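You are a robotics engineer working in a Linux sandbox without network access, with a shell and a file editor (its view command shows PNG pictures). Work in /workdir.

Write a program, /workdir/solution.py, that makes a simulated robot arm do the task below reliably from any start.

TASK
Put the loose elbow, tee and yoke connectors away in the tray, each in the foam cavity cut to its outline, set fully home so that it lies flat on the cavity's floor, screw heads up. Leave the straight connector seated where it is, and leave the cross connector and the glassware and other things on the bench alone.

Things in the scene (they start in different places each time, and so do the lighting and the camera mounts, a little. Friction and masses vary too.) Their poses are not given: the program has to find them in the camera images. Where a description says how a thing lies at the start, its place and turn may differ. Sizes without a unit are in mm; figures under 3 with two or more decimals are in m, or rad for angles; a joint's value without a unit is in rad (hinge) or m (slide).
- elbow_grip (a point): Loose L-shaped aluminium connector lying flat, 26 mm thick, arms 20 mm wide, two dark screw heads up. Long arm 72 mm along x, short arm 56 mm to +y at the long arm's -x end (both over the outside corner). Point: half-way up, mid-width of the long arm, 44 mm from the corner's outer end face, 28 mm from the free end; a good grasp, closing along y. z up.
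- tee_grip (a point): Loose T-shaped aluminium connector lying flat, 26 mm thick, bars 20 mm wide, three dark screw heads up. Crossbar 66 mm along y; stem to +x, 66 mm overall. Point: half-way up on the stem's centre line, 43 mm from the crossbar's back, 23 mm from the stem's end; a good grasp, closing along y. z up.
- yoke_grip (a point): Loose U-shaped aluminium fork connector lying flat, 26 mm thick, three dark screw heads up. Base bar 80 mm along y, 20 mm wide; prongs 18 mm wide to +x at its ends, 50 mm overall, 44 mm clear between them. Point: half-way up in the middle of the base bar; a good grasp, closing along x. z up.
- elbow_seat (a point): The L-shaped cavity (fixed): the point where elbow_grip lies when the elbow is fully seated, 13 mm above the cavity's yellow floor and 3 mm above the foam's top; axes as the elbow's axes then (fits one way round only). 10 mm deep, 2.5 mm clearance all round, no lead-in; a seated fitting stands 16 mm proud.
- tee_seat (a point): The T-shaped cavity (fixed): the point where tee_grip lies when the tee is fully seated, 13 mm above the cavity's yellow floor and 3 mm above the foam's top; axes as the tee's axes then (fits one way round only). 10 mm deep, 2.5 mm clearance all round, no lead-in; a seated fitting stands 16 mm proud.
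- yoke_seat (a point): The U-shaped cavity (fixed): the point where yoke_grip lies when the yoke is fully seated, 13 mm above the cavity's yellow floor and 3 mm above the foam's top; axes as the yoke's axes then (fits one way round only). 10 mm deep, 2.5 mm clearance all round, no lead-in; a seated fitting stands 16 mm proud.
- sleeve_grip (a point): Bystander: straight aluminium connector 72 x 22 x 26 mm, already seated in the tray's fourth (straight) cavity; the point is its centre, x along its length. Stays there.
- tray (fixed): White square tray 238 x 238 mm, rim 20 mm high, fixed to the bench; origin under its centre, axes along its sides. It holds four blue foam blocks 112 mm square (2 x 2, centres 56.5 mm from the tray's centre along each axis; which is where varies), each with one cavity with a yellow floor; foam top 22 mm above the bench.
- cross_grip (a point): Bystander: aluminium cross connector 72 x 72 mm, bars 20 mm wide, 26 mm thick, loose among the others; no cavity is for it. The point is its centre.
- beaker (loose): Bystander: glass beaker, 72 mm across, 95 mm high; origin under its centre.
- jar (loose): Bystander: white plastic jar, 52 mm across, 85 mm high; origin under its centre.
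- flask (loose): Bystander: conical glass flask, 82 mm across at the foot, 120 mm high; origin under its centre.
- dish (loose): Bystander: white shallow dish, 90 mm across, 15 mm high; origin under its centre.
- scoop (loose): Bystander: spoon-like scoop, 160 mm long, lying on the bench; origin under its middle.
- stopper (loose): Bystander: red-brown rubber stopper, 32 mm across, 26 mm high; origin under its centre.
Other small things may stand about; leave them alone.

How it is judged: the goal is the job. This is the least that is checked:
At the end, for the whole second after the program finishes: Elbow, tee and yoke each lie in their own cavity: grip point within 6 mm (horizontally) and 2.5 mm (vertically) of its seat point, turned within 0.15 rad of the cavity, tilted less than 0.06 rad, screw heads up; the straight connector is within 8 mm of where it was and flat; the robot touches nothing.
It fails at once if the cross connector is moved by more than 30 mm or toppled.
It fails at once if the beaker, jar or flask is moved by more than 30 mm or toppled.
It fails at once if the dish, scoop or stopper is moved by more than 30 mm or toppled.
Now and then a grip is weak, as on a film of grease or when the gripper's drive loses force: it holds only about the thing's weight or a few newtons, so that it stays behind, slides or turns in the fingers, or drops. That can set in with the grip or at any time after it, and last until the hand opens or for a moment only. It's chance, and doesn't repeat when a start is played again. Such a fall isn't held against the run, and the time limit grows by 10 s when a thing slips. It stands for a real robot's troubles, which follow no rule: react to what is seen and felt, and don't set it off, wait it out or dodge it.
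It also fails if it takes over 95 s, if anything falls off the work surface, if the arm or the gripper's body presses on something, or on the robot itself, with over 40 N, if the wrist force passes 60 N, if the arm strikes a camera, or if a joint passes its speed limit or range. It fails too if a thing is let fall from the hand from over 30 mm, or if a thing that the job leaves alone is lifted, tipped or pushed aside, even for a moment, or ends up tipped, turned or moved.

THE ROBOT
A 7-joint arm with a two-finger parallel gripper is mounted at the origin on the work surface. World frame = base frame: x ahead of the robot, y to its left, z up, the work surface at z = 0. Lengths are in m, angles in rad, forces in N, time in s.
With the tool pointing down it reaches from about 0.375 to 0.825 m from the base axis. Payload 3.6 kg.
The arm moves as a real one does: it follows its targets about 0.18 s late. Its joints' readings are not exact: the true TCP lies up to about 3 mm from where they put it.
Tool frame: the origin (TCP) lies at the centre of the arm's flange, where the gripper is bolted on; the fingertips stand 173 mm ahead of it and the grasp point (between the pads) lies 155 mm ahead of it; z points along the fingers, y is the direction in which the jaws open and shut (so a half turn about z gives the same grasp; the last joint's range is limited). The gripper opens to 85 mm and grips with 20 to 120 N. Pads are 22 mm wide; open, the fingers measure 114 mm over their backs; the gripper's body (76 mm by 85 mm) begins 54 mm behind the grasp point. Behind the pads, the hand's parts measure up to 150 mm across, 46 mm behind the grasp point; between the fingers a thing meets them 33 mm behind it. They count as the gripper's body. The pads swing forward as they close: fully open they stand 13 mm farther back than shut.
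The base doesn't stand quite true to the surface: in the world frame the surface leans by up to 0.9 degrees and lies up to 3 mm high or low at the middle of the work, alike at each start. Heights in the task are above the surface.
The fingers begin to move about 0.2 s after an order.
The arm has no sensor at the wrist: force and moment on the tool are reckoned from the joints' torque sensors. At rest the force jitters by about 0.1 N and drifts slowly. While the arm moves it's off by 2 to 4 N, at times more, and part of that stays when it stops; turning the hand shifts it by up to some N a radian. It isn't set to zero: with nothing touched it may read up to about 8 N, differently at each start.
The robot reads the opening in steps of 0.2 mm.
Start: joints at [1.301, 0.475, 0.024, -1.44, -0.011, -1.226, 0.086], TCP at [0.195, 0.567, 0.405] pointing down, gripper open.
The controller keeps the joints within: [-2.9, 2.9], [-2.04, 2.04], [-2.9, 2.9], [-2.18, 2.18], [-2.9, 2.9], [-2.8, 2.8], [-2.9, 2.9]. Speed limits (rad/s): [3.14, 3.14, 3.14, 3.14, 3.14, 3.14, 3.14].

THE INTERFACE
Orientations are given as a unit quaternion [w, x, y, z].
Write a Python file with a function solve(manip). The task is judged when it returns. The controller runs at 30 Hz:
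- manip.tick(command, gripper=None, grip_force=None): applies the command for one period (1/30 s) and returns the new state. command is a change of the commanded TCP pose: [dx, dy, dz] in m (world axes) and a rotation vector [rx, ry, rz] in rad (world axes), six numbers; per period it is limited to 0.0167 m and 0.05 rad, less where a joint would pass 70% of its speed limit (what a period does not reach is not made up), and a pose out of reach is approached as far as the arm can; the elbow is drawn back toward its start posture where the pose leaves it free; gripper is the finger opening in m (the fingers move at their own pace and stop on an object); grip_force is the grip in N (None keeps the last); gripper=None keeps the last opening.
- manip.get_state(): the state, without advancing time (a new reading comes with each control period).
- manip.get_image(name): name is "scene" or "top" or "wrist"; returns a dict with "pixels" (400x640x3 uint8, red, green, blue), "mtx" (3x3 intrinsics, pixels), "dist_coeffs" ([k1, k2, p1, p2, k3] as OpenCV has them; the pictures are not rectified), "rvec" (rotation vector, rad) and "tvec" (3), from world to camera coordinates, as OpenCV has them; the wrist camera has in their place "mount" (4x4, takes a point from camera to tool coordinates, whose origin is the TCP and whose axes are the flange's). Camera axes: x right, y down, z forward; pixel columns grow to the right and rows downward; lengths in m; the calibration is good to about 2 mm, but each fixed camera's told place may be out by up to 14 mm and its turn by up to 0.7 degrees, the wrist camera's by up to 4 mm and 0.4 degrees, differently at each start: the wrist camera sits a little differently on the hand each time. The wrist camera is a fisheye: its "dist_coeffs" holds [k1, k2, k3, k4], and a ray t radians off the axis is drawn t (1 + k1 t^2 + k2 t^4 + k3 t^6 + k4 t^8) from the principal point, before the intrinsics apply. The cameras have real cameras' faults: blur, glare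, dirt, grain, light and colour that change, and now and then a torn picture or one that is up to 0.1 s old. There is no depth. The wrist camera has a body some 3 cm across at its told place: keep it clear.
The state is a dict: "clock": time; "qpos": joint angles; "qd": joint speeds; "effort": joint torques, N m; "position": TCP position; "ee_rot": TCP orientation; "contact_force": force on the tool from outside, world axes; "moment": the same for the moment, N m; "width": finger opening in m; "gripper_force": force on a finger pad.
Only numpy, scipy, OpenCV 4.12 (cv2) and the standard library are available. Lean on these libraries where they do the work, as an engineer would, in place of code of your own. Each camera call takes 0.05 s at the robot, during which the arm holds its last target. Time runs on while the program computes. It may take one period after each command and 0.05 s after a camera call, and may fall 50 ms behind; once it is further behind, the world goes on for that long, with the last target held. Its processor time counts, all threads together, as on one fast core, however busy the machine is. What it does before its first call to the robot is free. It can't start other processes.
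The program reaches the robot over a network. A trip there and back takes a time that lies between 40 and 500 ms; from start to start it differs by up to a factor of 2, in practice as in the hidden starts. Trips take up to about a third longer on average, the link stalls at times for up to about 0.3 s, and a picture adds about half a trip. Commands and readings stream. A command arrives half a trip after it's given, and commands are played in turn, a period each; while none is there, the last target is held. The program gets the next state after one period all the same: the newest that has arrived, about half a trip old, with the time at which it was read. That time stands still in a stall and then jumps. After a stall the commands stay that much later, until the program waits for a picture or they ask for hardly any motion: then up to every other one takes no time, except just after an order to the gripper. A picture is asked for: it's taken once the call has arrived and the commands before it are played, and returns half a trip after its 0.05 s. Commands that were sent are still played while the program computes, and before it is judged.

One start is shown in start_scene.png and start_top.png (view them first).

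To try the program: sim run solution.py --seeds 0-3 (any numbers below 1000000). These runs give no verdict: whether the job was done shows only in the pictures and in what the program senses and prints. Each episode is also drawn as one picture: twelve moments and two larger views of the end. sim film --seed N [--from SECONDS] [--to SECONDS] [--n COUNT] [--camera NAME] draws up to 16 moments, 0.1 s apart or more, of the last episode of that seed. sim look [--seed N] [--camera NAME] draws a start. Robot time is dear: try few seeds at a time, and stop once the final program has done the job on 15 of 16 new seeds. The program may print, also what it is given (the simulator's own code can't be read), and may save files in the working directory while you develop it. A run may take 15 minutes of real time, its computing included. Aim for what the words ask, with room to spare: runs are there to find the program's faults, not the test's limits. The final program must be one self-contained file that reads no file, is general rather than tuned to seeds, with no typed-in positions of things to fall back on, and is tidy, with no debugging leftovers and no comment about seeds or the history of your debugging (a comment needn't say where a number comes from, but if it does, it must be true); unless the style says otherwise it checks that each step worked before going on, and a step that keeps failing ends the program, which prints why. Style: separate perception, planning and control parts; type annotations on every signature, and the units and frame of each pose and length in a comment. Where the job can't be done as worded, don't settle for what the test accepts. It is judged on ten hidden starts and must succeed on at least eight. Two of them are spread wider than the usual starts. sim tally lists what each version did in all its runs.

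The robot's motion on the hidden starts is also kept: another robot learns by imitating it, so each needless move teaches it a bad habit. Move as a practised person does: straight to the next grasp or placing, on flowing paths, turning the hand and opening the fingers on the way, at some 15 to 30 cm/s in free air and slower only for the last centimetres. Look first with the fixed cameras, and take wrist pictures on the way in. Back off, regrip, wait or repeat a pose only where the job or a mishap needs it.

View /workdir/start_scene.png

View /workdir/start_top.png

```bash
cd /workdir; ls -la; sim --help; sim run --help; sim look --help; sim film --help; nproc; python3 -V
```

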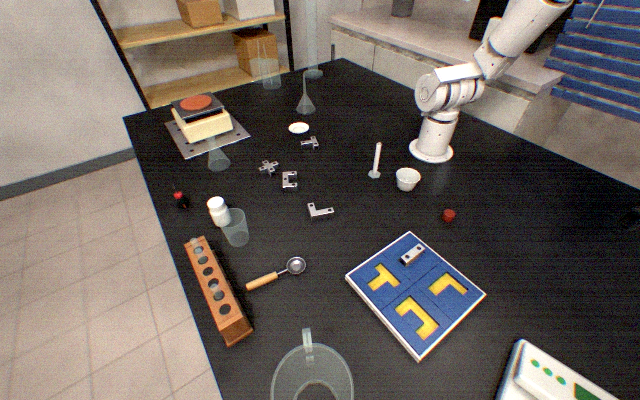

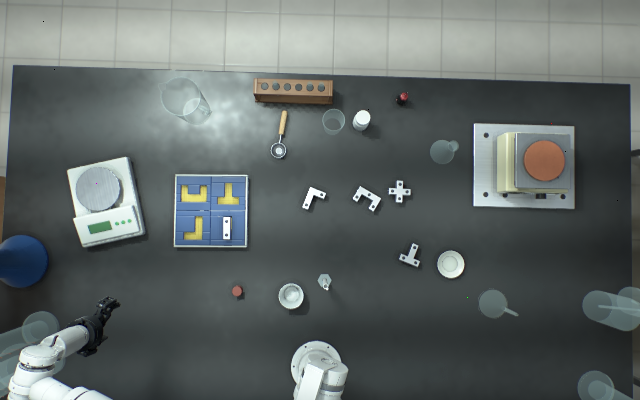

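```text
total 772
drwxr-xr-x  3 agent agent   4096 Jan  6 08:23 .
drwxr-xr-x 23 root  root    4096 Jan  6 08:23 ..
drwxr-xr-x  2 agent agent   4096 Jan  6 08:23 pics
-rw-r--r--  1 agent agent 543774 Jan  1  1970 start_scene.png
-rw-r--r--  1 agent agent 229711 Jan  1  1970 start_top.png
usage: sim [-h] {run,look,film,tally} ...

positional arguments:
  {run,look,film,tally}

options:
  -h, --help            show this help message and exit
usage: sim run [-h] [--seeds SEEDS] [--film] program

positional arguments:
  program

options:
  -h, --help     show this help message and exit
  --seeds SEEDS
  --film
usage: sim look [-h] [--seed SEED] [--camera CAMERA]

options:
  -h, --help       show this help message and exit
  --seed SEED
  --camera CAMERA
usage: sim film [-h] [--seed SEED] [--from START] [--to STOP] [--n N]
                [--camera CAMERA]

options:
  -h, --help       show this help message and exit
  --seed SEED
  --from START
  --to STOP
  --n N
  --camera CAMERA
4
Python 3.13.15
```

```bash
cd /workdir; for s in 1 2 3 4 5 6; do sim look --seed $s --camera top; done; sim look --seed 1 --camera wrist; ls -la pics; python3 -c "import cv2,scipy,numpy;print(cv2.__version__,scipy.__version__,numpy.__version__)"; pip list 2>/dev/null
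```

```text
picture: /workdir/pics/look_1.png
picture: /workdir/pics/look_2.png
picture: /workdir/pics/look_3.png
picture: /workdir/pics/look_4.png
picture: /workdir/pics/look_5.png
picture: /workdir/pics/look_6.png
picture: /workdir/pics/look_7.png
total 2672
drwxr-xr-x 2 agent agent   4096 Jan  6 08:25 .
drwxr-xr-x 3 agent agent   4096 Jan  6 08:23 ..
-rw-r--r-- 1 agent agent 310793 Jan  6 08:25 look_1.png
-rw-r--r-- 1 agent agent 557838 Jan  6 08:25 look_2.png
-rw-r--r-- 1 agent agent 402777 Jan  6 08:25 look_3.png
-rw-r--r-- 1 agent agent 293175 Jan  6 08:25 look_4.png
-rw-r--r-- 1 agent agent 226970 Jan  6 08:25 look_5.png
-rw-r--r-- 1 agent agent 600277 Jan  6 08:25 look_6.png
-rw-r--r-- 1 agent agent 321516 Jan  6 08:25 look_7.png
4.12.0 1.16.1 2.3.5
```

```bash
cd /workdir; python3 -c "
import cv2,numpy as np
im=[cv2.imread(f'pics/look_{i}.png') for i in range(1,7)]
print([i.shape for i in im])
cv2.imwrite('pics/m.png',np.vstack([np.hstack(im[i:i+2]) for i in (0,2,4)]))"
```

View /workdir/pics/m.png

View /workdir/pics/look_7.png

```text
[(400, 640, 3), (400, 640, 3), (400, 640, 3), (400, 640, 3), (400, 640, 3), (400, 640, 3)]
```

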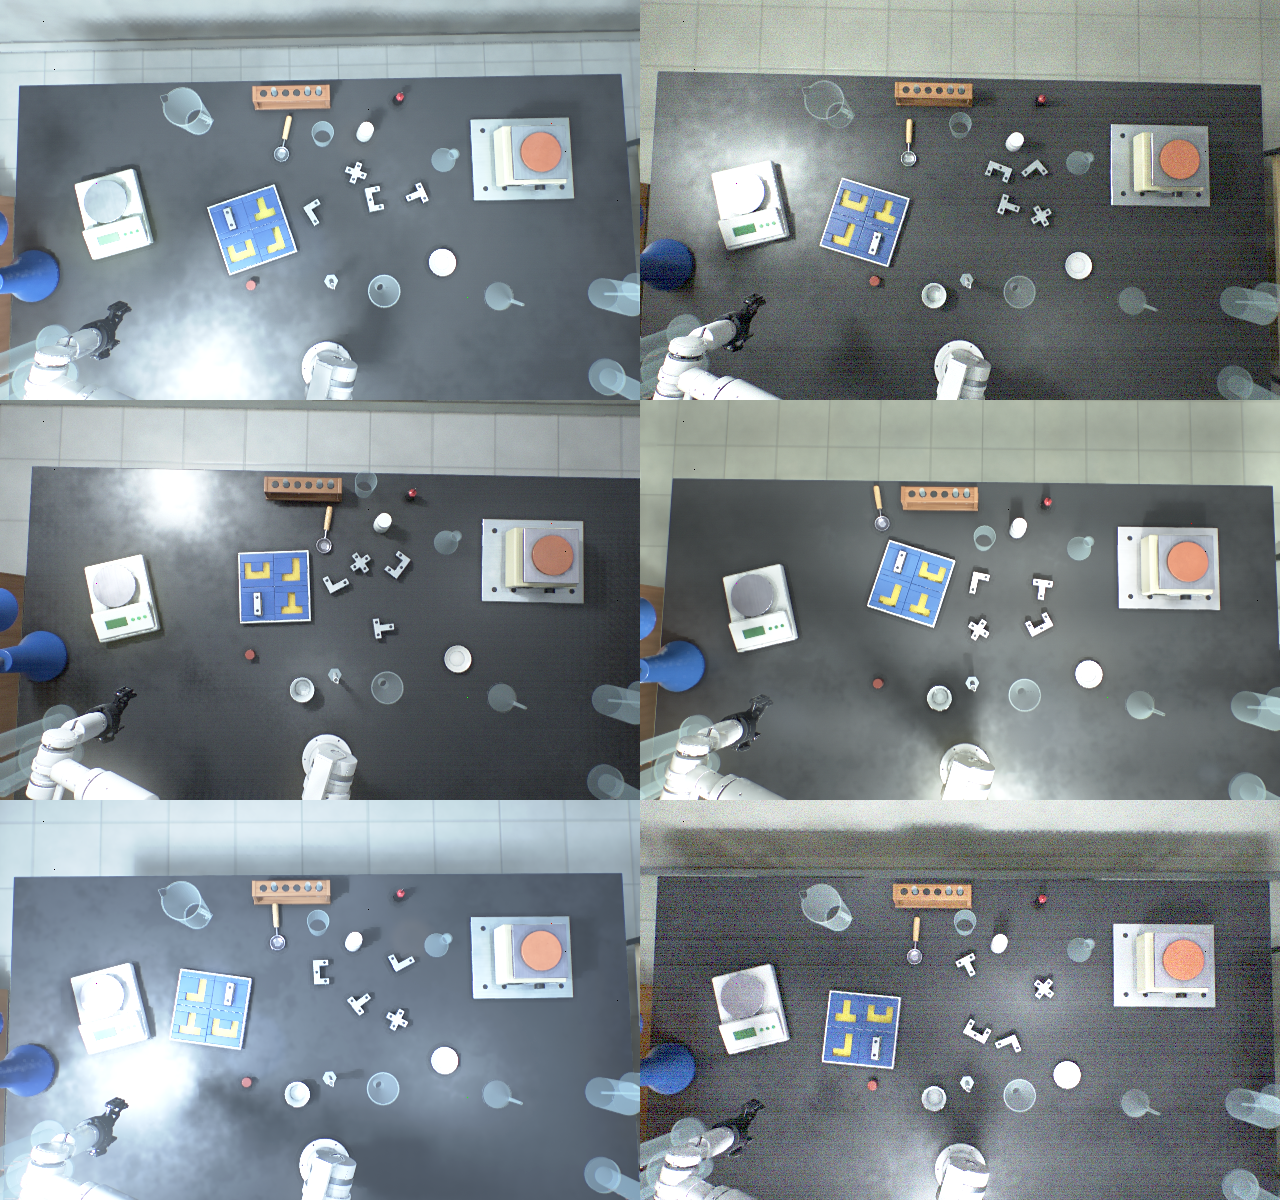

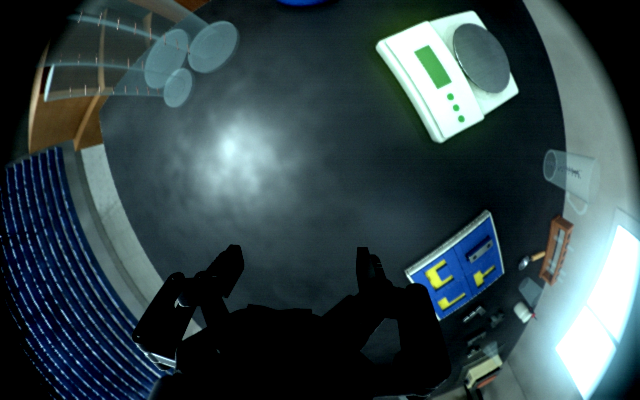

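```bash
cd /workdir; mkdir -p data; cat > probe0.py <<'E'
import pickle, time, numpy as np, os
def solve(manip):
    s=manip.get_state(); print(s)
    d={'s':s}
    for n in ('top','scene','wrist'):
        im=manip.get_image(n); d[n]=im
        print(n,{k:v for k,v in im.items() if k!='pixels'}, manip.get_state()['clock'])
    k=len(os.listdir('data'))
    pickle.dump(d,open(f'data/p0_{k}.pkl','wb'))
E
time sim run probe0.py --seeds 1
```

```text
seed 1: ran (1.96 s)
  peaks (forces smoothed over 0.04 s; joint_speed as a share of its limit): {'wrist_N': 0.14, 'joint_speed': 0.0}
  printed:
    {'clock': 0.0, 'qpos': array([ 1.296907  ,  0.4755524 ,  0.02643541, -1.4437681 , -0.00815776,
           -1.22388248,  0.08425219]), 'qd': array([-0.00115499, -0.00063043,  0.00151676,  0.00110706,  0.00069942,
            0.00094271,  0.00044173]), 'effort': array([  0.46738827, -48.98634901,  -1.97859089,  14.59029547,
            -1.31250187,   0.4902419 ,  -0.09327099]), 'position': array([0.19522174, 0.5667625 , 0.40303207]), 'ee_rot': array([-0.00122323,  0.81406366,  0.58077097, -0.00198519]), 'contact_force': array([-0.46461488, -2.70321472, -0.49207388]), 'moment': array([-0.0992184 ,  0.02817435, -0.09891975]), 'gripper_force': 0.0, 'width': 0.08543999999999999}
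    top {'mtx': array([[427.635,   0.   , 318.22 ],
           [  0.   , 427.635, 199.32 ],
           [  0.   ,   0.   ,   1.   ]]), 'dist_coeffs': array([0., 0., 0., 0., 0.]), 'rvec': array([ 2.14879997, -2.19342885,  0.06678127]), 'tvec': array([0.04885753, 0.54088867, 1.40565575])} 0.175
    scene {'mtx': array([[274.59259259,   0.        , 319.5       ],
           [  0.        , 274.59259259, 199.5       ],
           [  0.        ,   0.        ,   1.        ]]), 'dist_coeffs': array([-0.0091,  0.0116,  0.    ,  0.    ,  0.    ]), 'rvec': array([ 0.8331794 ,  2.60687774, -1.0053965 ]), 'tvec': array([ 0.42048891, -0.2328133 ,  1.0666594 ])} 0.3917
    wrist {'mtx': array([[213.93,   0.  , 331.07],
           [  0.  , 214.31, 203.52],
           [  0.  ,   0.  ,   1.  ]]), 'dist_coeffs': array([-0.01835, -0.00654,  0.00138, -0.0001 ]), 'mount': array([[-3.00632429e-04, -9.46728476e-01, -3.22032767e-01,
             8.15128572e-02],
           [ 9.99999075e-01,  1.42536835e-04, -1.35258233e-03,
             2.23016644e-02],
           [ 1.32642974e-03, -3.22032876e-01,  9.46727557e-01,
             2.97660086e-02],
           [ 0.00000000e+00,  0.00000000e+00,  0.00000000e+00,
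             1.00000000e+00]])} 0.6
1 run

real	0m4.961s
user	0m0.034s
sys	0m0.000s
```

```bash
cd /workdir; mkdir -p looks; for s in $(seq 10 49); do f=$(sim look --seed $s --camera top | awk '{print $2}'); mv $f looks/top_$s.png; done; python3 -c "
import cv2,numpy as np
im=[cv2.imread(f'looks/top_{i}.png')[80:320,140:480] for i in range(10,50)]
for k in range(2):
  cv2.imwrite(f'pics/m{k}.png',np.vstack([np.hstack(im[k*20+i:k*20+i+5]) for i in range(0,20,5)]))"
```

View /workdir/pics/m0.png

View /workdir/pics/m1.png

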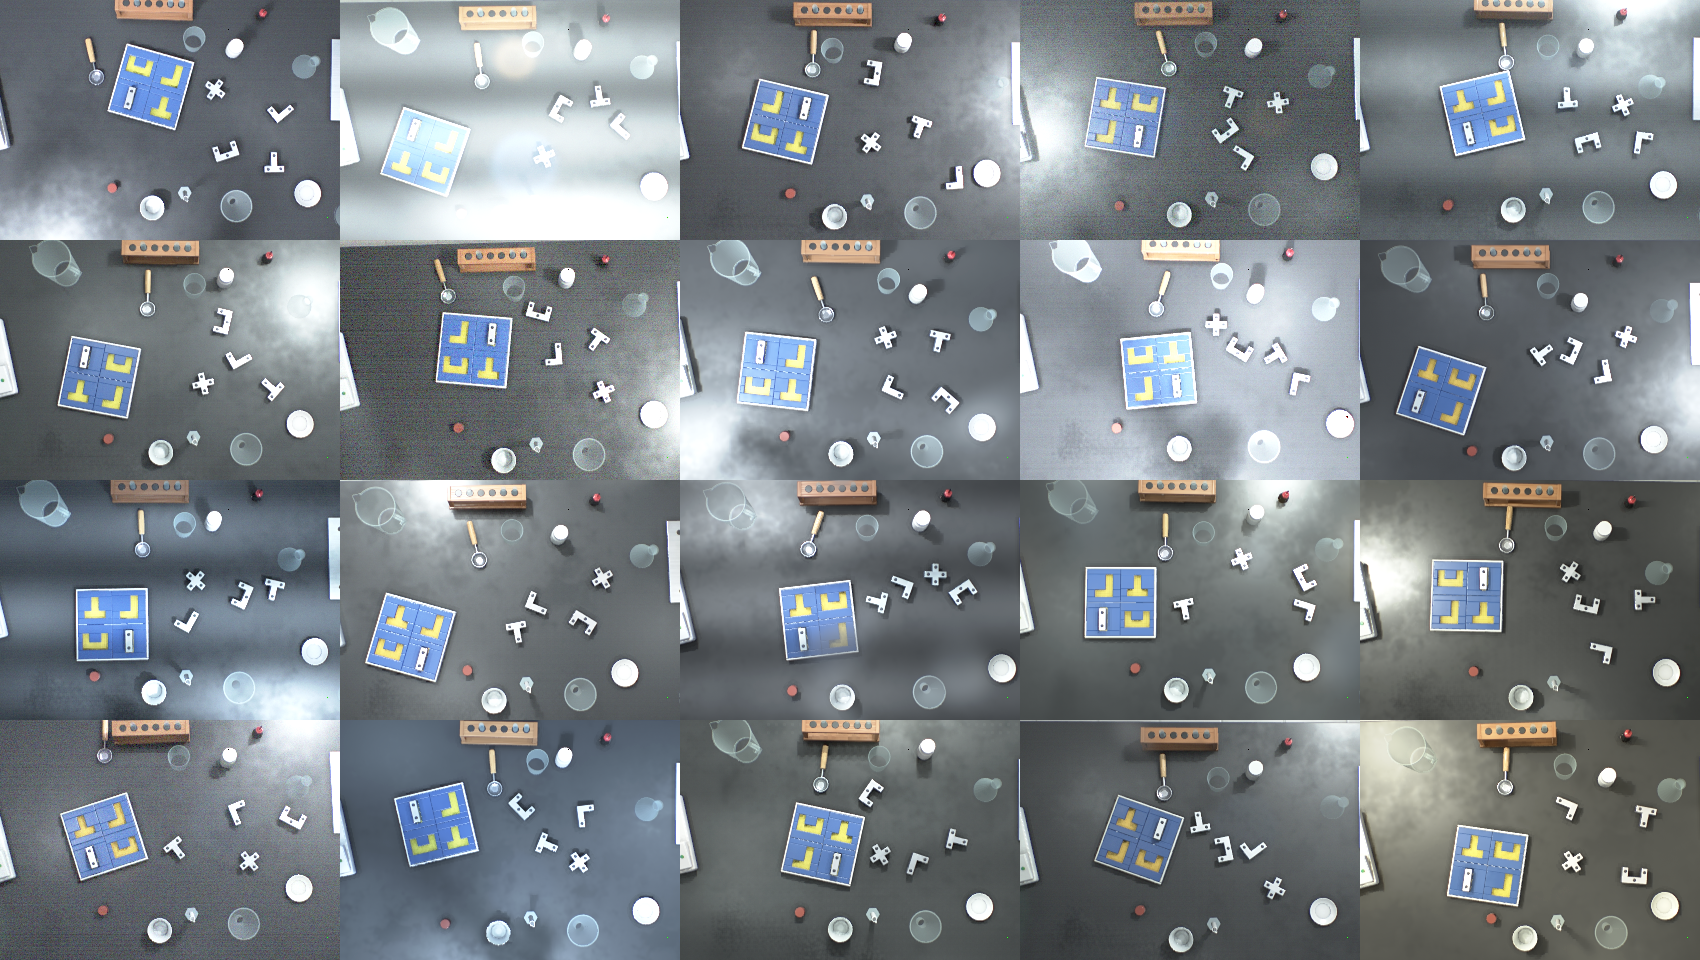

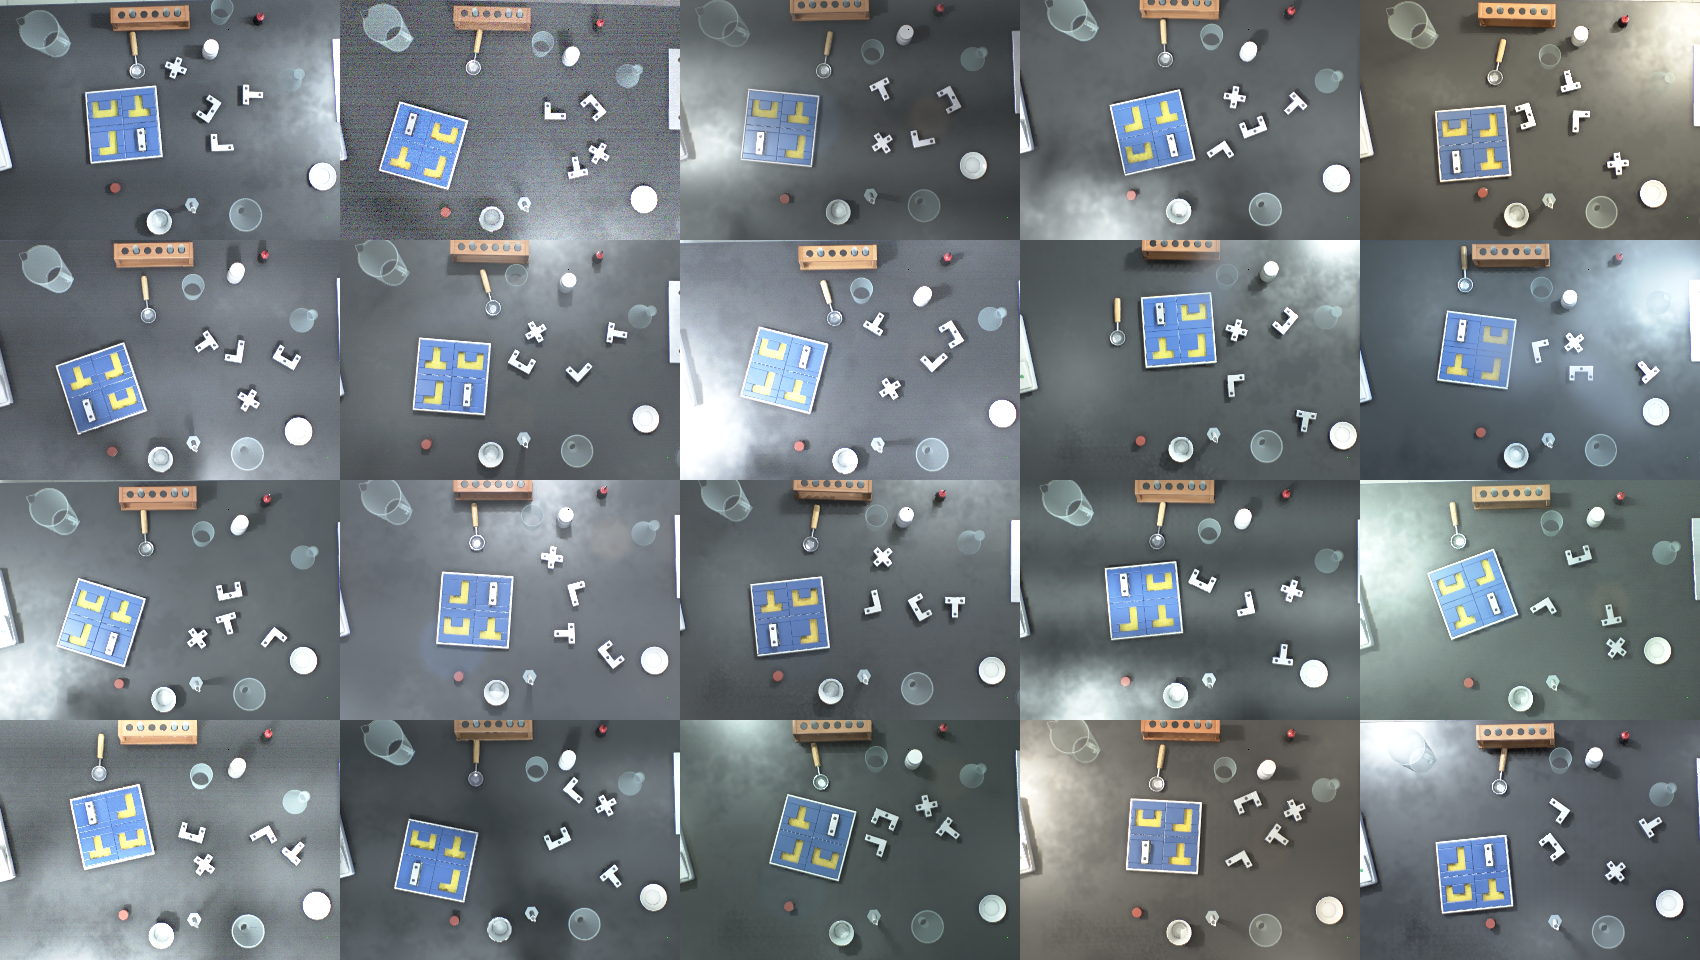

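```bash
cd /workdir; cat > t0.py <<'E'
import pickle,cv2,numpy as np
d=pickle.load(open('data/p0_0.pkl','rb'))
o=[]
for n in('top','scene'):
    im=d[n]
    xs=0.85-np.arange(550)*0.001; ys=0.4-np.arange(800)*0.001
    X,Y=np.meshgrid(xs,ys,indexing='ij')
    P=np.stack([X,Y,np.full_like(X,0.024)],-1).reshape(-1,3)
    uv=cv2.projectPoints(P,im['rvec'],im['tvec'],im['mtx'],im['dist_coeffs'])[0].reshape(550,800,2).astype(np.float32)
    o.append(cv2.remap(im['pixels'][...,::-1],uv,None,cv2.INTER_CUBIC))
    R=cv2.Rodrigues(im['rvec'])[0];print(-R.T@im['tvec'])
cv2.imwrite('pics/m.png',np.hstack(o))
E
python3 t0.py
```

View /workdir/pics/m.png

```text
[0.42677705 0.01186498 1.4451769 ]
[0.86269747 0.47706096 0.63003266]
```

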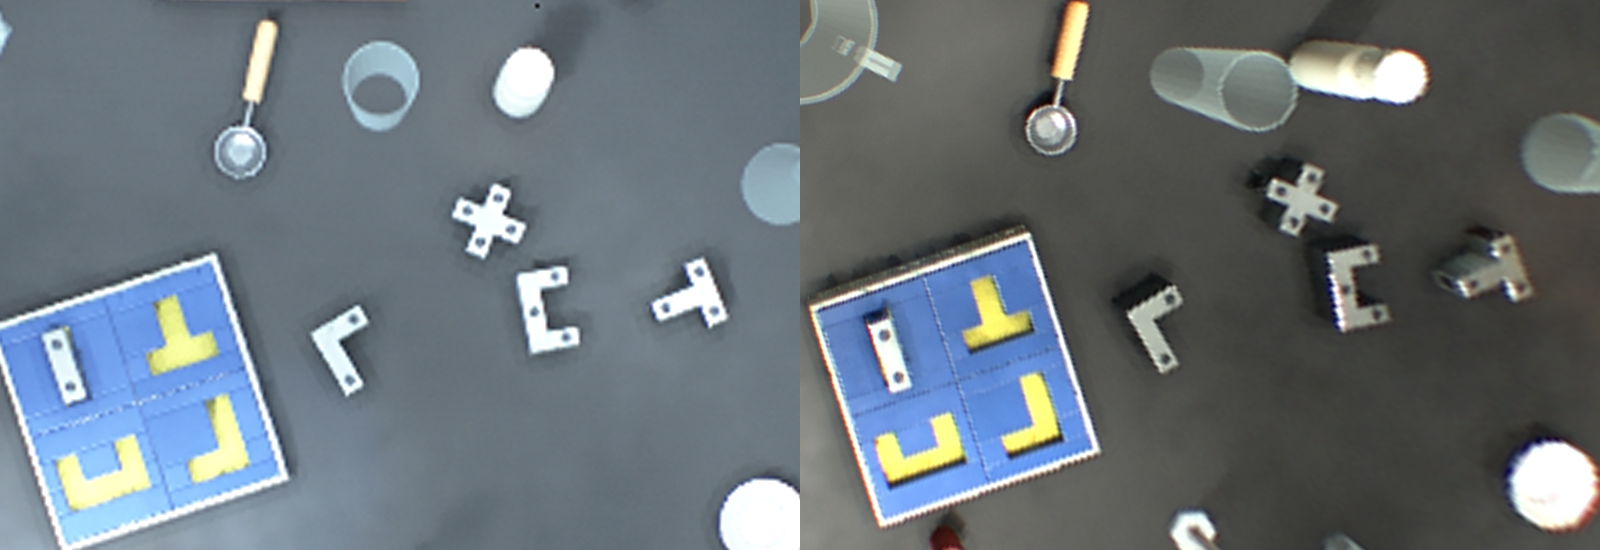

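```bash
cd /workdir; cat > probe1.py <<'E'
import pickle, numpy as np
from scipy.spatial.transform import Rotation as Ro
def rot(yaw): return Ro.from_euler('z',yaw)*Ro.from_euler('x',np.pi)
def solve(manip):
    s=manip.get_state(); log=[]; pics=[]
    st={'p':s['position'].copy(),'R':Ro.from_quat(s['ee_rot'],scalar_first=True)}
    def move(p,yaw,g=None,v=0.25):
        p=np.array(p);p0=st['p'].copy();R0=st['R'];rv=(rot(yaw)*R0.inv()).as_rotvec()
        n=int(30*max(1.5*np.linalg.norm(p-p0)/v,np.linalg.norm(rv)*1.5/1.3,0.5))
        for i in range(1,n+1):
            u=i/n;u=u*u*(3-2*u)
            q=p0+(p-p0)*u;R=Ro.from_rotvec(rv*u)*R0
            s=manip.tick(np.r_[q-st['p'],(R*st['R'].inv()).as_rotvec()],gripper=g)
            st['p']=q;st['R']=R;log.append((q,R.as_quat(),s))
        for i in range(14):
            s=manip.tick(np.zeros(6));log.append((q,R.as_quat(),s))
        im=manip.get_image('wrist');s=manip.get_state();pics.append((im,s))
        print(s['clock'],np.round((s['position']-q)*1000,2),np.round(s['qpos'],2),np.round(s['contact_force'],1),s['width'])
    move([0.42,0.30,0.33],0.8)
    move([0.46,0.25,0.26],0.3,0.05)
    move([0.46,0.25,0.26],2.5,0.02)
    move([0.505,0.055,0.30],0.4,0.05)
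    move([0.505,0.055,0.24],0.4,0.05)
    move([0.55,-0.14,0.25],-1.5,0.05)
    move([0.565,-0.287,0.25],-1.3,0.05)
    move([0.565,-0.287,0.25],1.8,0.0)
    pickle.dump((log,pics),open('data/p1.pkl','wb'))
E
sim run probe1.py --seeds 1; python3 -c "
import pickle,cv2,numpy as np
log,p=pickle.load(open('data/p1.pkl','rb'))
im=[i[0]['pixels'][...,::-1] for i in p]
cv2.imwrite('pics/m.png',np.vstack([np.hstack(im[i:i+2]) for i in (0,2,4,6)]))"
```

View /workdir/pics/m.png

```text
seed 1: ran (21.57 s)
  peaks (forces smoothed over 0.04 s; joint_speed as a share of its limit): {'wrist_N': 2.06, 'joint_speed': 0.37}
  printed:
    2.7667 [-0.36  0.95  0.61] [ 0.82  0.43 -0.15 -1.75  0.07 -0.97 -0.15] [-2.3 -0.4 -1.8] 0.08543999999999999
    4.0333 [-0.42  0.8   1.42] [ 0.74  0.55 -0.21 -1.78  0.14 -0.83  0.16] [-3.8 -0.4 -0.9] 0.050018
    7.2583 [-0.63  0.64  3.14] [ 0.43  0.46  0.2  -1.88 -0.12 -0.8  -1.8 ] [ 0.4  0.8 -0.7] 0.019936
    10.35 [0.17 1.73 1.55] [ 0.41  0.49 -0.29 -1.77  0.16 -0.91 -0.35] [-1.6 -3.2 -0.2] 0.050018
    11.5417 [-0.34  0.75  1.1 ] [ 0.35  0.55 -0.21 -1.84  0.15 -0.76 -0.34] [-1.1 -3.  -0.2] 0.050018
    14.4 [0.92 2.8  1.55] [ 0.08  0.68 -0.38 -1.62  0.3  -0.9   1.09] [-5.8  1.8 -0.8] 0.050018
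    15.9583 [2.37 4.78 0.83] [-0.29  0.73 -0.17 -1.46  0.13 -0.97  0.8 ] [-5.9  2.5 -1.2] 0.050018
    20.2167 [-0.53  0.78  3.44] [-0.62  0.64  0.34 -1.59 -0.24 -0.94 -2.  ] [-0.1 -1.1 -1.3] 0.0
seed 1 drawn, picture: /workdir/pics/film_2_1.png
1 run
```

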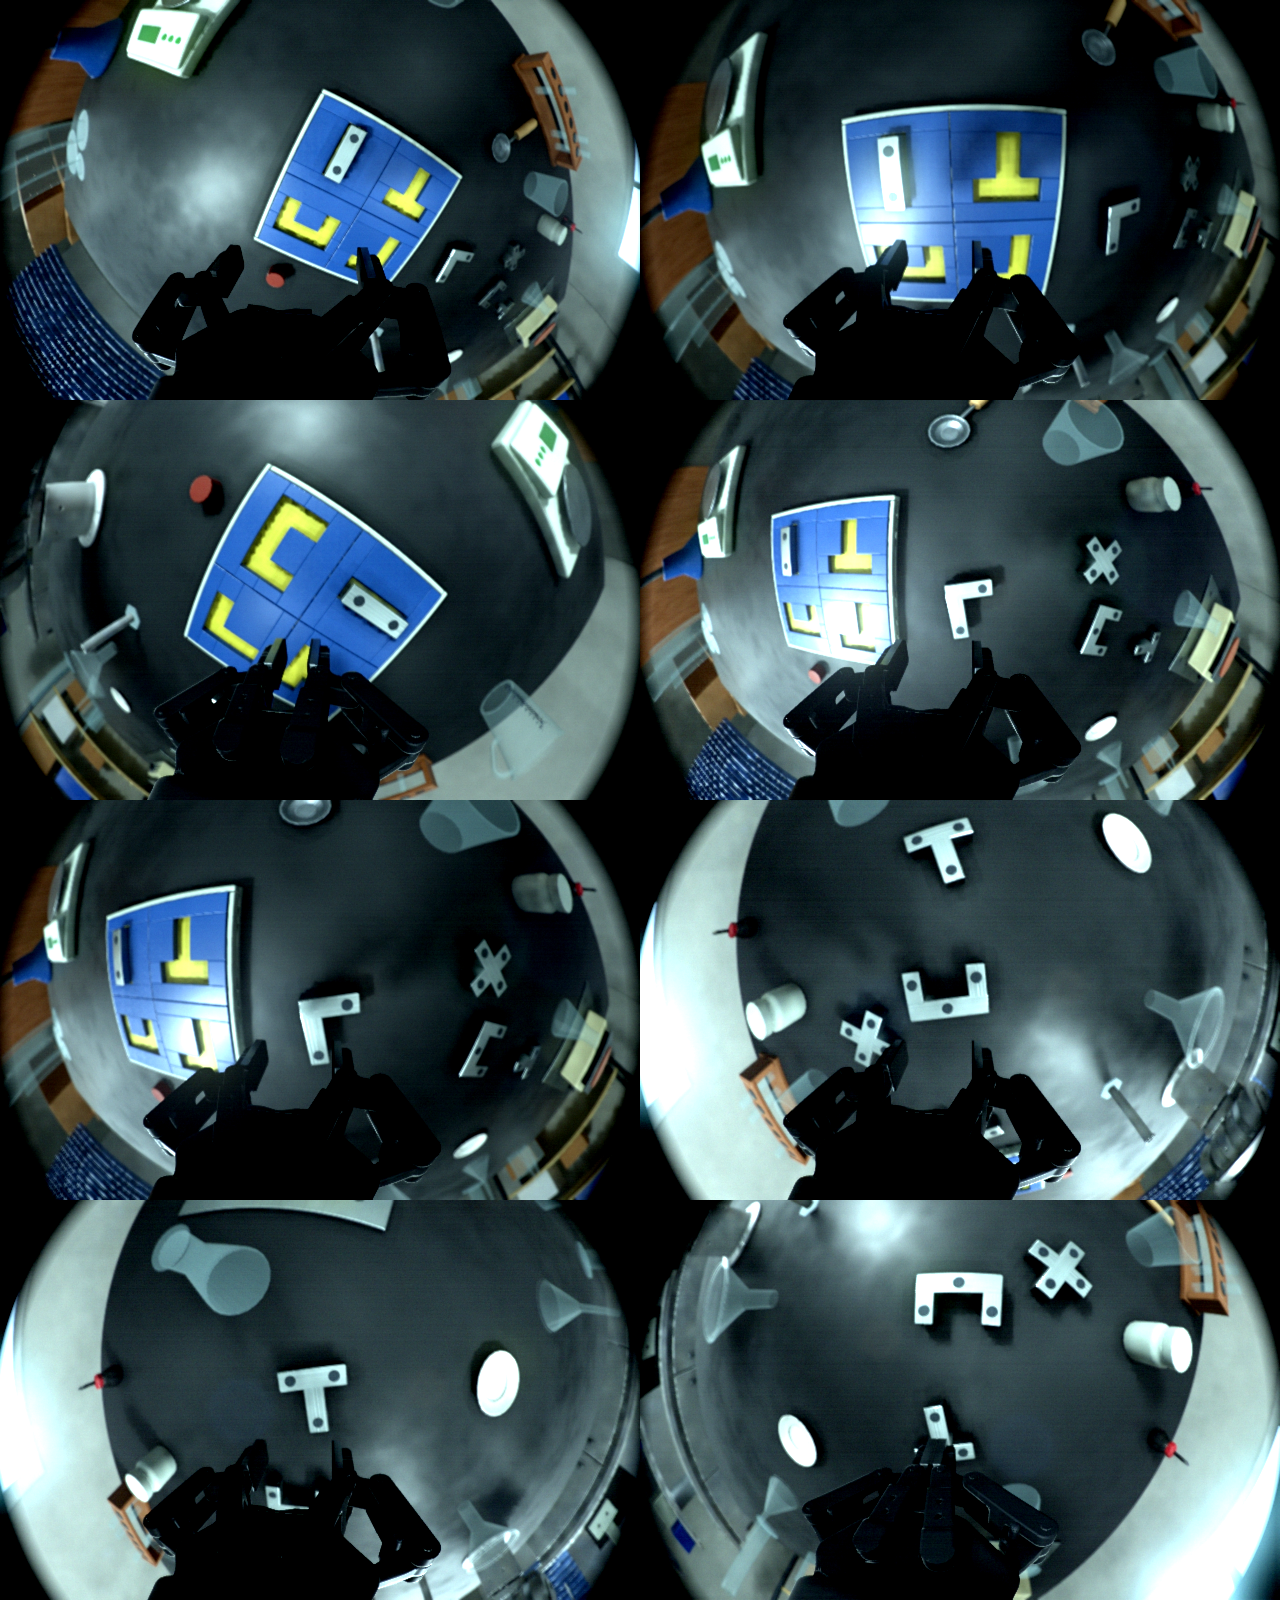

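```bash
cd /workdir; cat > t1.py <<'E'
import pickle,cv2,numpy as np
from scipy.spatial.transform import Rotation as Ro
log,pics=pickle.load(open('data/p1.pkl','rb'))
np.set_printoptions(suppress=True,linewidth=200)
for i,(q,R,s) in enumerate(log):
    if i<125 and i%2==0 or (395<i<450 and i%2==0):
        print(i,round(s['clock'],3),np.round(q*1000,1),np.round((s['position']-q)*1000,2),np.round((Ro.from_quat(s['ee_rot'],scalar_first=True)*Ro.from_quat(R).inv()).as_rotvec()*1000,1),np.round(s['contact_force'],1),round(s['width'],4))
def rect(k,c,half,z,res):
    im,s=pics[k]
    T=np.eye(4);T[:3,:3]=Ro.from_quat(s['ee_rot'],scalar_first=True).as_matrix();T[:3,3]=s['position']
    C=np.linalg.inv(T@im['mount']);n=int(2*half/res)
    xs=c[0]+half-np.arange(n)*res; ys=c[1]+half-np.arange(n)*res
    X,Y=np.meshgrid(xs,ys,indexing='ij')
    P=np.stack([X,Y,np.full_like(X,z)],-1).reshape(-1,1,3)
    uv=cv2.fisheye.projectPoints(P,cv2.Rodrigues(C[:3,:3])[0],C[:3,3].copy(),im['mtx'],im['dist_coeffs'])[0].reshape(n,n,2).astype(np.float32)
    return cv2.remap(im['pixels'][...,::-1],uv,None,cv2.INTER_CUBIC)
a=np.hstack([rect(k,(0.46,0.25),0.16,0.022,0.0004) for k in (1,2)])
b=np.hstack([rect(k,c,0.06,0.026,0.0003) for k,c in ((4,(0.505,0.055)),(5,(.55,-.14)),(7,(.55,-.14)),(6,(0.565,-0.287)))])
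cv2.imwrite('pics/m.png',np.vstack([a,b]))
E
python3 t1.py
```

View /workdir/pics/m.png

```text
0 0.0 [195.4 566.6 403. ] [-0.16  0.19  0.05] [0.  0.  0.3] [-0.5 -2.7 -0.5] 0.0854
2 0.042 [196.7 565.1 402.6] [-1.48  1.72  0.47] [0.  0.1 2.9] [-0.8 -2.5 -0.4] 0.0854
4 0.108 [199.1 562.1 401.8] [-3.91  4.63  1.29] [0.1 0.1 7.6] [-0.4 -2.8 -0.4] 0.0854
6 0.175 [202.7 557.9 400.6] [-7.51  8.87  2.49] [ 0.1  0.1 14.7] [-1.  -2.5 -0.6] 0.0854
8 0.25 [207.3 552.4 399.1] [-11.96  14.13   4.38] [ 0.6 -0.2 23.2] [-1.8 -2.3 -1.2] 0.0854
10 0.308 [212.9 545.8 397.3] [-16.87  19.83   6.44] [ 1.4 -1.2 32.5] [-0.8  0.   0.1] 0.0854
12 0.383 [219.3 538.2 395.2] [-21.92  24.89   7.91] [ 1.1 -2.9 42.7] [ 0.4 -1.7 -2.5] 0.0854
14 0.45 [226.5 529.7 392.9] [-27.32  30.05   9.27] [ 0.5 -4.5 53.9] [-0.   0.   0.8] 0.0854
16 0.517 [234.4 520.3 390.3] [-31.51  34.57  10.43] [ 0.7 -3.9 61.9] [-3.1 -1.3  0.1] 0.0854
18 0.575 [242.9 510.2 387.5] [-34.21  38.78  11.75] [ 0.2 -4.4 67.4] [ 1.  -1.7 -0.8] 0.0854
20 0.65 [251.9 499.4 384.6] [-35.3   41.    12.48] [ 0.1 -4.4 69.7] [ 0.   0.4 -0.3] 0.0854
22 0.708 [261.4 488.2 381.5] [-38.11  44.91  13.62] [-0.  -4.3 75.3] [-2.6 -1.5 -1.7] 0.0854
24 0.775 [271.3 476.4 378.3] [-39.81  47.44  14.38] [-0.1 -4.2 78.7] [-0.3 -0.3 -1.1] 0.0854
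26 0.842 [281.5 464.4 375. ] [-41.31  49.61  15.02] [-0.2 -4.1 81.7] [-0.  -2.8  1.8] 0.0854
28 0.908 [291.9 452.1 371.6] [-42.59  51.4   15.54] [-0.3 -4.  84.2] [0.3 0.4 0.5] 0.0854
30 0.983 [302.3 439.6 368.2] [-42.42  51.41  15.56] [-0.4 -4.  83.9] [-0.7 -1.7  0.7] 0.0854
32 1.05 [312.9 427.1 364.8] [-43.32  52.73  15.97] [-0.5 -3.9 85.7] [-0.3 -2.7 -1.1] 0.0854
34 1.117 [323.4 414.7 361.4] [-44.17  53.78  16.24] [-0.5 -3.9 87.4] [ 0.5 -0.5 -1.1] 0.0854
36 1.183 [333.7 402.4 358. ] [-44.67  54.34  16.34] [-0.6 -3.8 88.4] [-1.1 -0.6  0.1] 0.0854
38 1.242 [343.9 390.3 354.7] [-45.97  55.85  16.72] [-0.7 -3.7 91. ] [ 0.5 -0.7 -2.5] 0.0854
40 1.308 [353.8 378.6 351.5] [-45.5   55.29  16.55] [-0.8 -3.7 90.1] [-0.9  0.1  0.4] 0.0854
42 1.375 [363.3 367.3 348.4] [-44.59  54.21  16.27] [-0.9 -3.7 88.2] [-0.7 -2.1 -0.2] 0.0854
44 1.45 [372.3 356.6 345.5] [-42.04  51.14  15.45] [-1.  -3.7 83.1] [-0.5 -1.5 -0.9] 0.0854
46 1.508 [380.8 346.5 342.7] [-41.63  50.6   15.38] [-1.  -3.7 82.2] [-1.  -1.7 -1.1] 0.0854
48 1.583 [388.7 337.1 340.2] [-38.2   46.35  14.89] [-0.2 -4.4 75. ] [-0.7 -1.5 -1.6] 0.0854
50 1.65 [395.9 328.5 337.8] [-35.49  42.87  15.  ] [ 1.1 -5.4 69. ] [-1.1 -2.3 -0.9] 0.0854
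52 1.708 [402.4 320.9 335.7] [-33.35  40.07  15.43] [ 2.5 -6.6 63.9] [-1.2 -2.6 -0.2] 0.0854
54 1.775 [407.9 314.3 333.9] [-29.29  35.06  14.9 ] [ 3.2 -7.3 54.7] [-1.6 -1.3 -1.1] 0.0854
56 1.842 [412.5 308.9 332.4] [-25.78  30.52  13.93] [ 3.  -7.8 47.2] [-1.5 -1.4 -1.7] 0.0854
58 1.917 [416.1 304.6 331.3] [-21.32  25.08  12.25] [ 2.8 -7.8 38.5] [-1.2 -3.1  0.5] 0.0854
60 1.983 [418.6 301.7 330.5] [-17.63  20.71  10.33] [ 1.9 -7.1 31.7] [-0.7 -2.5  0.7] 0.0854
62 2.05 [419.8 300.2 330.1] [-13.62  16.05   8.22] [ 0.9 -6.3 24.4] [-0.3 -2.4 -1.6] 0.0854
64 2.108 [420. 300. 330.] [-9.86 11.69  6.38] [ 0.1 -5.8 17.6] [ 0.  -2.6 -0.1] 0.0854
66 2.183 [420. 300. 330.] [-5.86  7.05  4.46] [-0.6 -5.2 10.3] [-2.6 -2.5 -2.1] 0.0854
68 2.25 [420. 300. 330.] [-3.28  3.96  3.29] [-1.2 -5.   5.3] [ 0.3 -0.  -0.3] 0.0854
70 2.308 [420. 300. 330.] [-1.75  1.99  2.68] [-1.5 -5.   1.7] [-2.1 -1.1 -0.9] 0.0854
72 2.383 [420. 300. 330.] [-0.85  0.87  2.21] [-1.1 -4.5 -0.7] [-1.3 -0.5 -1.6] 0.0854
74 2.45 [420. 300. 330.] [-0.71  0.84  1.87] [-0.5 -3.8 -0.6] [-1.4  0.  -1.3] 0.0854
76 2.508 [420. 300. 330.] [-0.61  0.85  1.63] [-1.  -3.7  0.3] [-2.5 -0.1 -1.6] 0.0854
78 2.808 [420.4 299.5 329.3] [-0.72  1.44  1.22] [-3.1 -2.6  5.8] [-2.2 -0.  -1.7] 0.0854
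80 2.875 [423.3 295.9 324.2] [-3.58  5.04  6.18] [-3.4 -2.5 41.9] [-2.3 -0.1 -1.7] 0.0854
82 2.942 [428.3 289.6 315.4] [-8.59 11.34 14.96] [ -3.5  -2.3 104.9] [-3.1 -0.1 -1.6] 0.0854
84 3.008 [434.8 281.5 304.2] [-14.89  19.23  26.05] [ -3.2  -2.9 181.9] [-3.  -0.5 -0.6] 0.0854
86 3.075 [441.8 272.8 291.9] [-21.47  27.66  37.61] [ -2.1  -5.9 257.1] [-2.4 -1.3  1.4] 0.0854
88 3.142 [448.6 264.3 280. ] [-27.37  35.55  45.42] [ -0.1  -6.9 312.6] [-2.7  2.9  0.3] 0.0787
90 3.2 [454.4 257.  269.8] [-29.17  38.    49.18] [ -0.2  -7.1 338.1] [-0.8 -1.8  1.6] 0.0708
92 3.275 [458.5 251.9 262.7] [-26.68  35.12  45.49] [ -0.5  -6.6 310.9] [-1.1 -1.4  0.2] 0.0603
94 3.342 [460. 250. 260.] [-21.86  29.33  37.25] [ -0.7  -5.8 251.9] [-2.1 -1.5 -1.3] 0.0509
96 3.4 [460. 250. 260.] [-16.36  22.53  27.77] [ -1.1  -5.2 184. ] [-2.6 -2.7  0.4] 0.05
98 3.467 [460. 250. 260.] [-10.51  15.01  18.16] [ -1.6  -4.5 115.7] [-1.1 -1.8 -1.1] 0.05
100 3.533 [460. 250. 260.] [-5.29  7.61 11.1 ] [-2.3 -4.  61.8] [-1.1 -1.  -3. ] 0.05
102 3.608 [460. 250. 260.] [-2.37  3.36  6.74] [-2.9 -4.3 28.5] [-1.9 -1.3 -1.5] 0.05
104 3.667 [460. 250. 260.] [-1.42  2.19  4.92] [-2.8 -4.5 15.5] [-2.9 -1.6 -0.1] 0.05
106 3.742 [460. 250. 260.] [-0.54  0.72  3.75] [-2.9 -4.8  5.1] [-2.  -0.9 -2. ] 0.05
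108 3.808 [460. 250. 260.] [-0.5   0.68  3.  ] [-1.8 -4.   0.9] [-3.7  0.8 -2.7] 0.05
110 4.1 [460. 250. 260.] [-0.39  0.79  1.18] [-3.9 -2.2 -4.5] [-3.5  0.1 -2. ] 0.05
112 4.167 [460. 250. 260.] [-0.37  0.78  1.05] [ -4.2  -2.  -17.5] [-3.4 -0.1 -1.6] 0.05
114 4.225 [460. 250. 260.] [-0.36  0.78  0.97] [ -4.3  -2.  -38.6] [-3.2 -0.4 -1.8] 0.05
116 4.3 [460. 250. 260.] [-0.38  0.86  0.68] [ -4.7  -1.7 -65.8] [-3.8 -0.2 -0.9] 0.05
118 4.358 [460. 250. 260.] [-0.45  1.01  0.22] [ -5.3  -1.2 -95.7] [-4.3  0.1 -2.6] 0.0486
120 4.433 [460. 250. 260.] [-0.64  1.28 -0.17] [  -5.8   -0.7 -123.4] [-3.5 -2.4 -2.4] 0.0379
122 4.5 [460. 250. 260.] [-0.78  1.58  0.08] [  -5.4   -1.2 -151.6] [-1.4 -3.7 -0.5] 0.0279
124 4.558 [460. 250. 260.] [-0.95  1.89  0.38] [  -4.9   -1.7 -182.2] [-2.  -1.1 -1.4] 0.0205
396 14.525 [ 551.  -149.4  250. ] [-0.66 11.13  1.71] [ -2.2   3.8 -10. ] [-5.2  2.5 -1.8] 0.05
398 14.6 [ 552.  -159.9  250. ] [-1.91 21.25  1.68] [ -2.2   4.  -24.7] [-4.   3.2 -1.6] 0.05
400 14.667 [ 553.4 -173.2  250. ] [-3.21 33.56  1.6 ] [ -1.9   4.1 -41.8] [-4.3  3.3 -0.9] 0.05
402 14.733 [ 554.9 -188.5  250. ] [-5.1  45.56  1.08] [ -1.5   5.6 -57.4] [-3.3  2.3  0.8] 0.05
404 14.8 [ 556.6 -205.   250. ] [-7.44 55.73  0.52] [ -0.   10.2 -71.2] [-3.6  3.1 -0.8] 0.05
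406 14.858 [ 558.4 -222.   250. ] [-8.29 64.38  1.19] [ -0.2   8.6 -83.1] [-5.   2.9 -1.9] 0.05
408 14.933 [ 560.1 -238.5  250. ] [-8.5  67.37  2.89] [ -0.3   5.5 -87.2] [-5.1  2.2 -0.3] 0.05
410 15.0 [ 561.6 -253.8  250. ] [-8.5  68.45  3.8 ] [ -0.7   3.8 -88.6] [-3.8  1.  -1.1] 0.05
412 15.067 [ 563.  -267.1  250. ] [-8.28 66.25  4.08] [ -1.    3.4 -85.3] [-3.   0.9 -0.3] 0.05
414 15.133 [ 564.  -277.6  250. ] [-7.75 60.63  4.2 ] [ -1.4   3.2 -77.8] [-3.4  2.2 -0.6] 0.05
416 15.2 [ 564.7 -284.5  250. ] [-6.91 51.54  4.25] [ -1.8   2.9 -66.4] [-3.6  2.1 -2.1] 0.05
418 15.267 [ 565. -287.  250.] [-5.68 38.75  4.27] [ -2.8   1.3 -50.8] [-5.7  3.5 -0.8] 0.05
420 15.333 [ 565. -287.  250.] [-4.7  24.39  4.3 ] [ -4.2  -0.9 -35.7] [-4.   0.6 -0.8] 0.05
422 15.392 [ 565. -287.  250.] [-5.06 12.83  4.28] [ -4.3  -0.8 -27.6] [-4.4  2.3 -1.5] 0.05
424 15.467 [ 565. -287.  250.] [-5.34  2.95  4.3 ] [ -5.5   0.3 -19.9] [-4.9 -1.2 -1.3] 0.05
426 15.533 [ 565. -287.  250.] [-3.84  0.63  3.73] [ -4.    0.4 -12.1] [-4.3  1.8 -1.8] 0.05
428 15.6 [ 565. -287.  250.] [-2.72 -0.08  3.17] [-3.4  1.2 -6.9] [-5.2  0.5 -1.7] 0.05
430 15.667 [ 565. -287.  250.] [-1.82  0.08  2.71] [-3.1  1.9 -2.4] [-5.2  1.1 -0.8] 0.05
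432 15.725 [ 565. -287.  250.] [-1.08  0.7   2.35] [-2.9  2.5  0.1] [-6.   1.6 -0.8] 0.05
434 16.017 [ 565. -287.  250.] [1.92 3.47 0.81] [-2.5  5.2  3.5] [-6.1  0.8  1.2] 0.05
436 16.083 [ 565. -287.  250.] [1.62 2.48 0.7 ] [-2.8  4.9 -7.7] [-5.1  0.2  0.7] 0.05
438 16.15 [ 565. -287.  250.] [1.2  1.81 0.42] [ -2.7   5.2 -24.4] [-4.6 -0.1 -0.7] 0.05
440 16.217 [ 565. -287.  250.] [0.69 1.42 0.11] [ -2.5   5.8 -45.4] [-5.1  0.8  0.7] 0.05
442 16.292 [ 565. -287.  250.] [0.32 1.05 0.39] [ -2.6   5.4 -68.4] [-4.9  1.8  0. ] 0.0475
444 16.358 [ 565. -287.  250.] [0.07 0.84 0.73] [ -2.8   4.8 -91.2] [-4.8  0.9 -0.5] 0.0379
446 16.425 [ 565. -287.  250.] [-0.09  0.7   1.02] [  -3.     4.4 -113.8] [-3.7 -0.4  0.1] 0.0279
448 16.483 [ 565. -287.  250.] [-0.2   0.63  1.22] [  -3.1    4.  -138.6] [-4.5  0.9 -1.8] 0.0192
```

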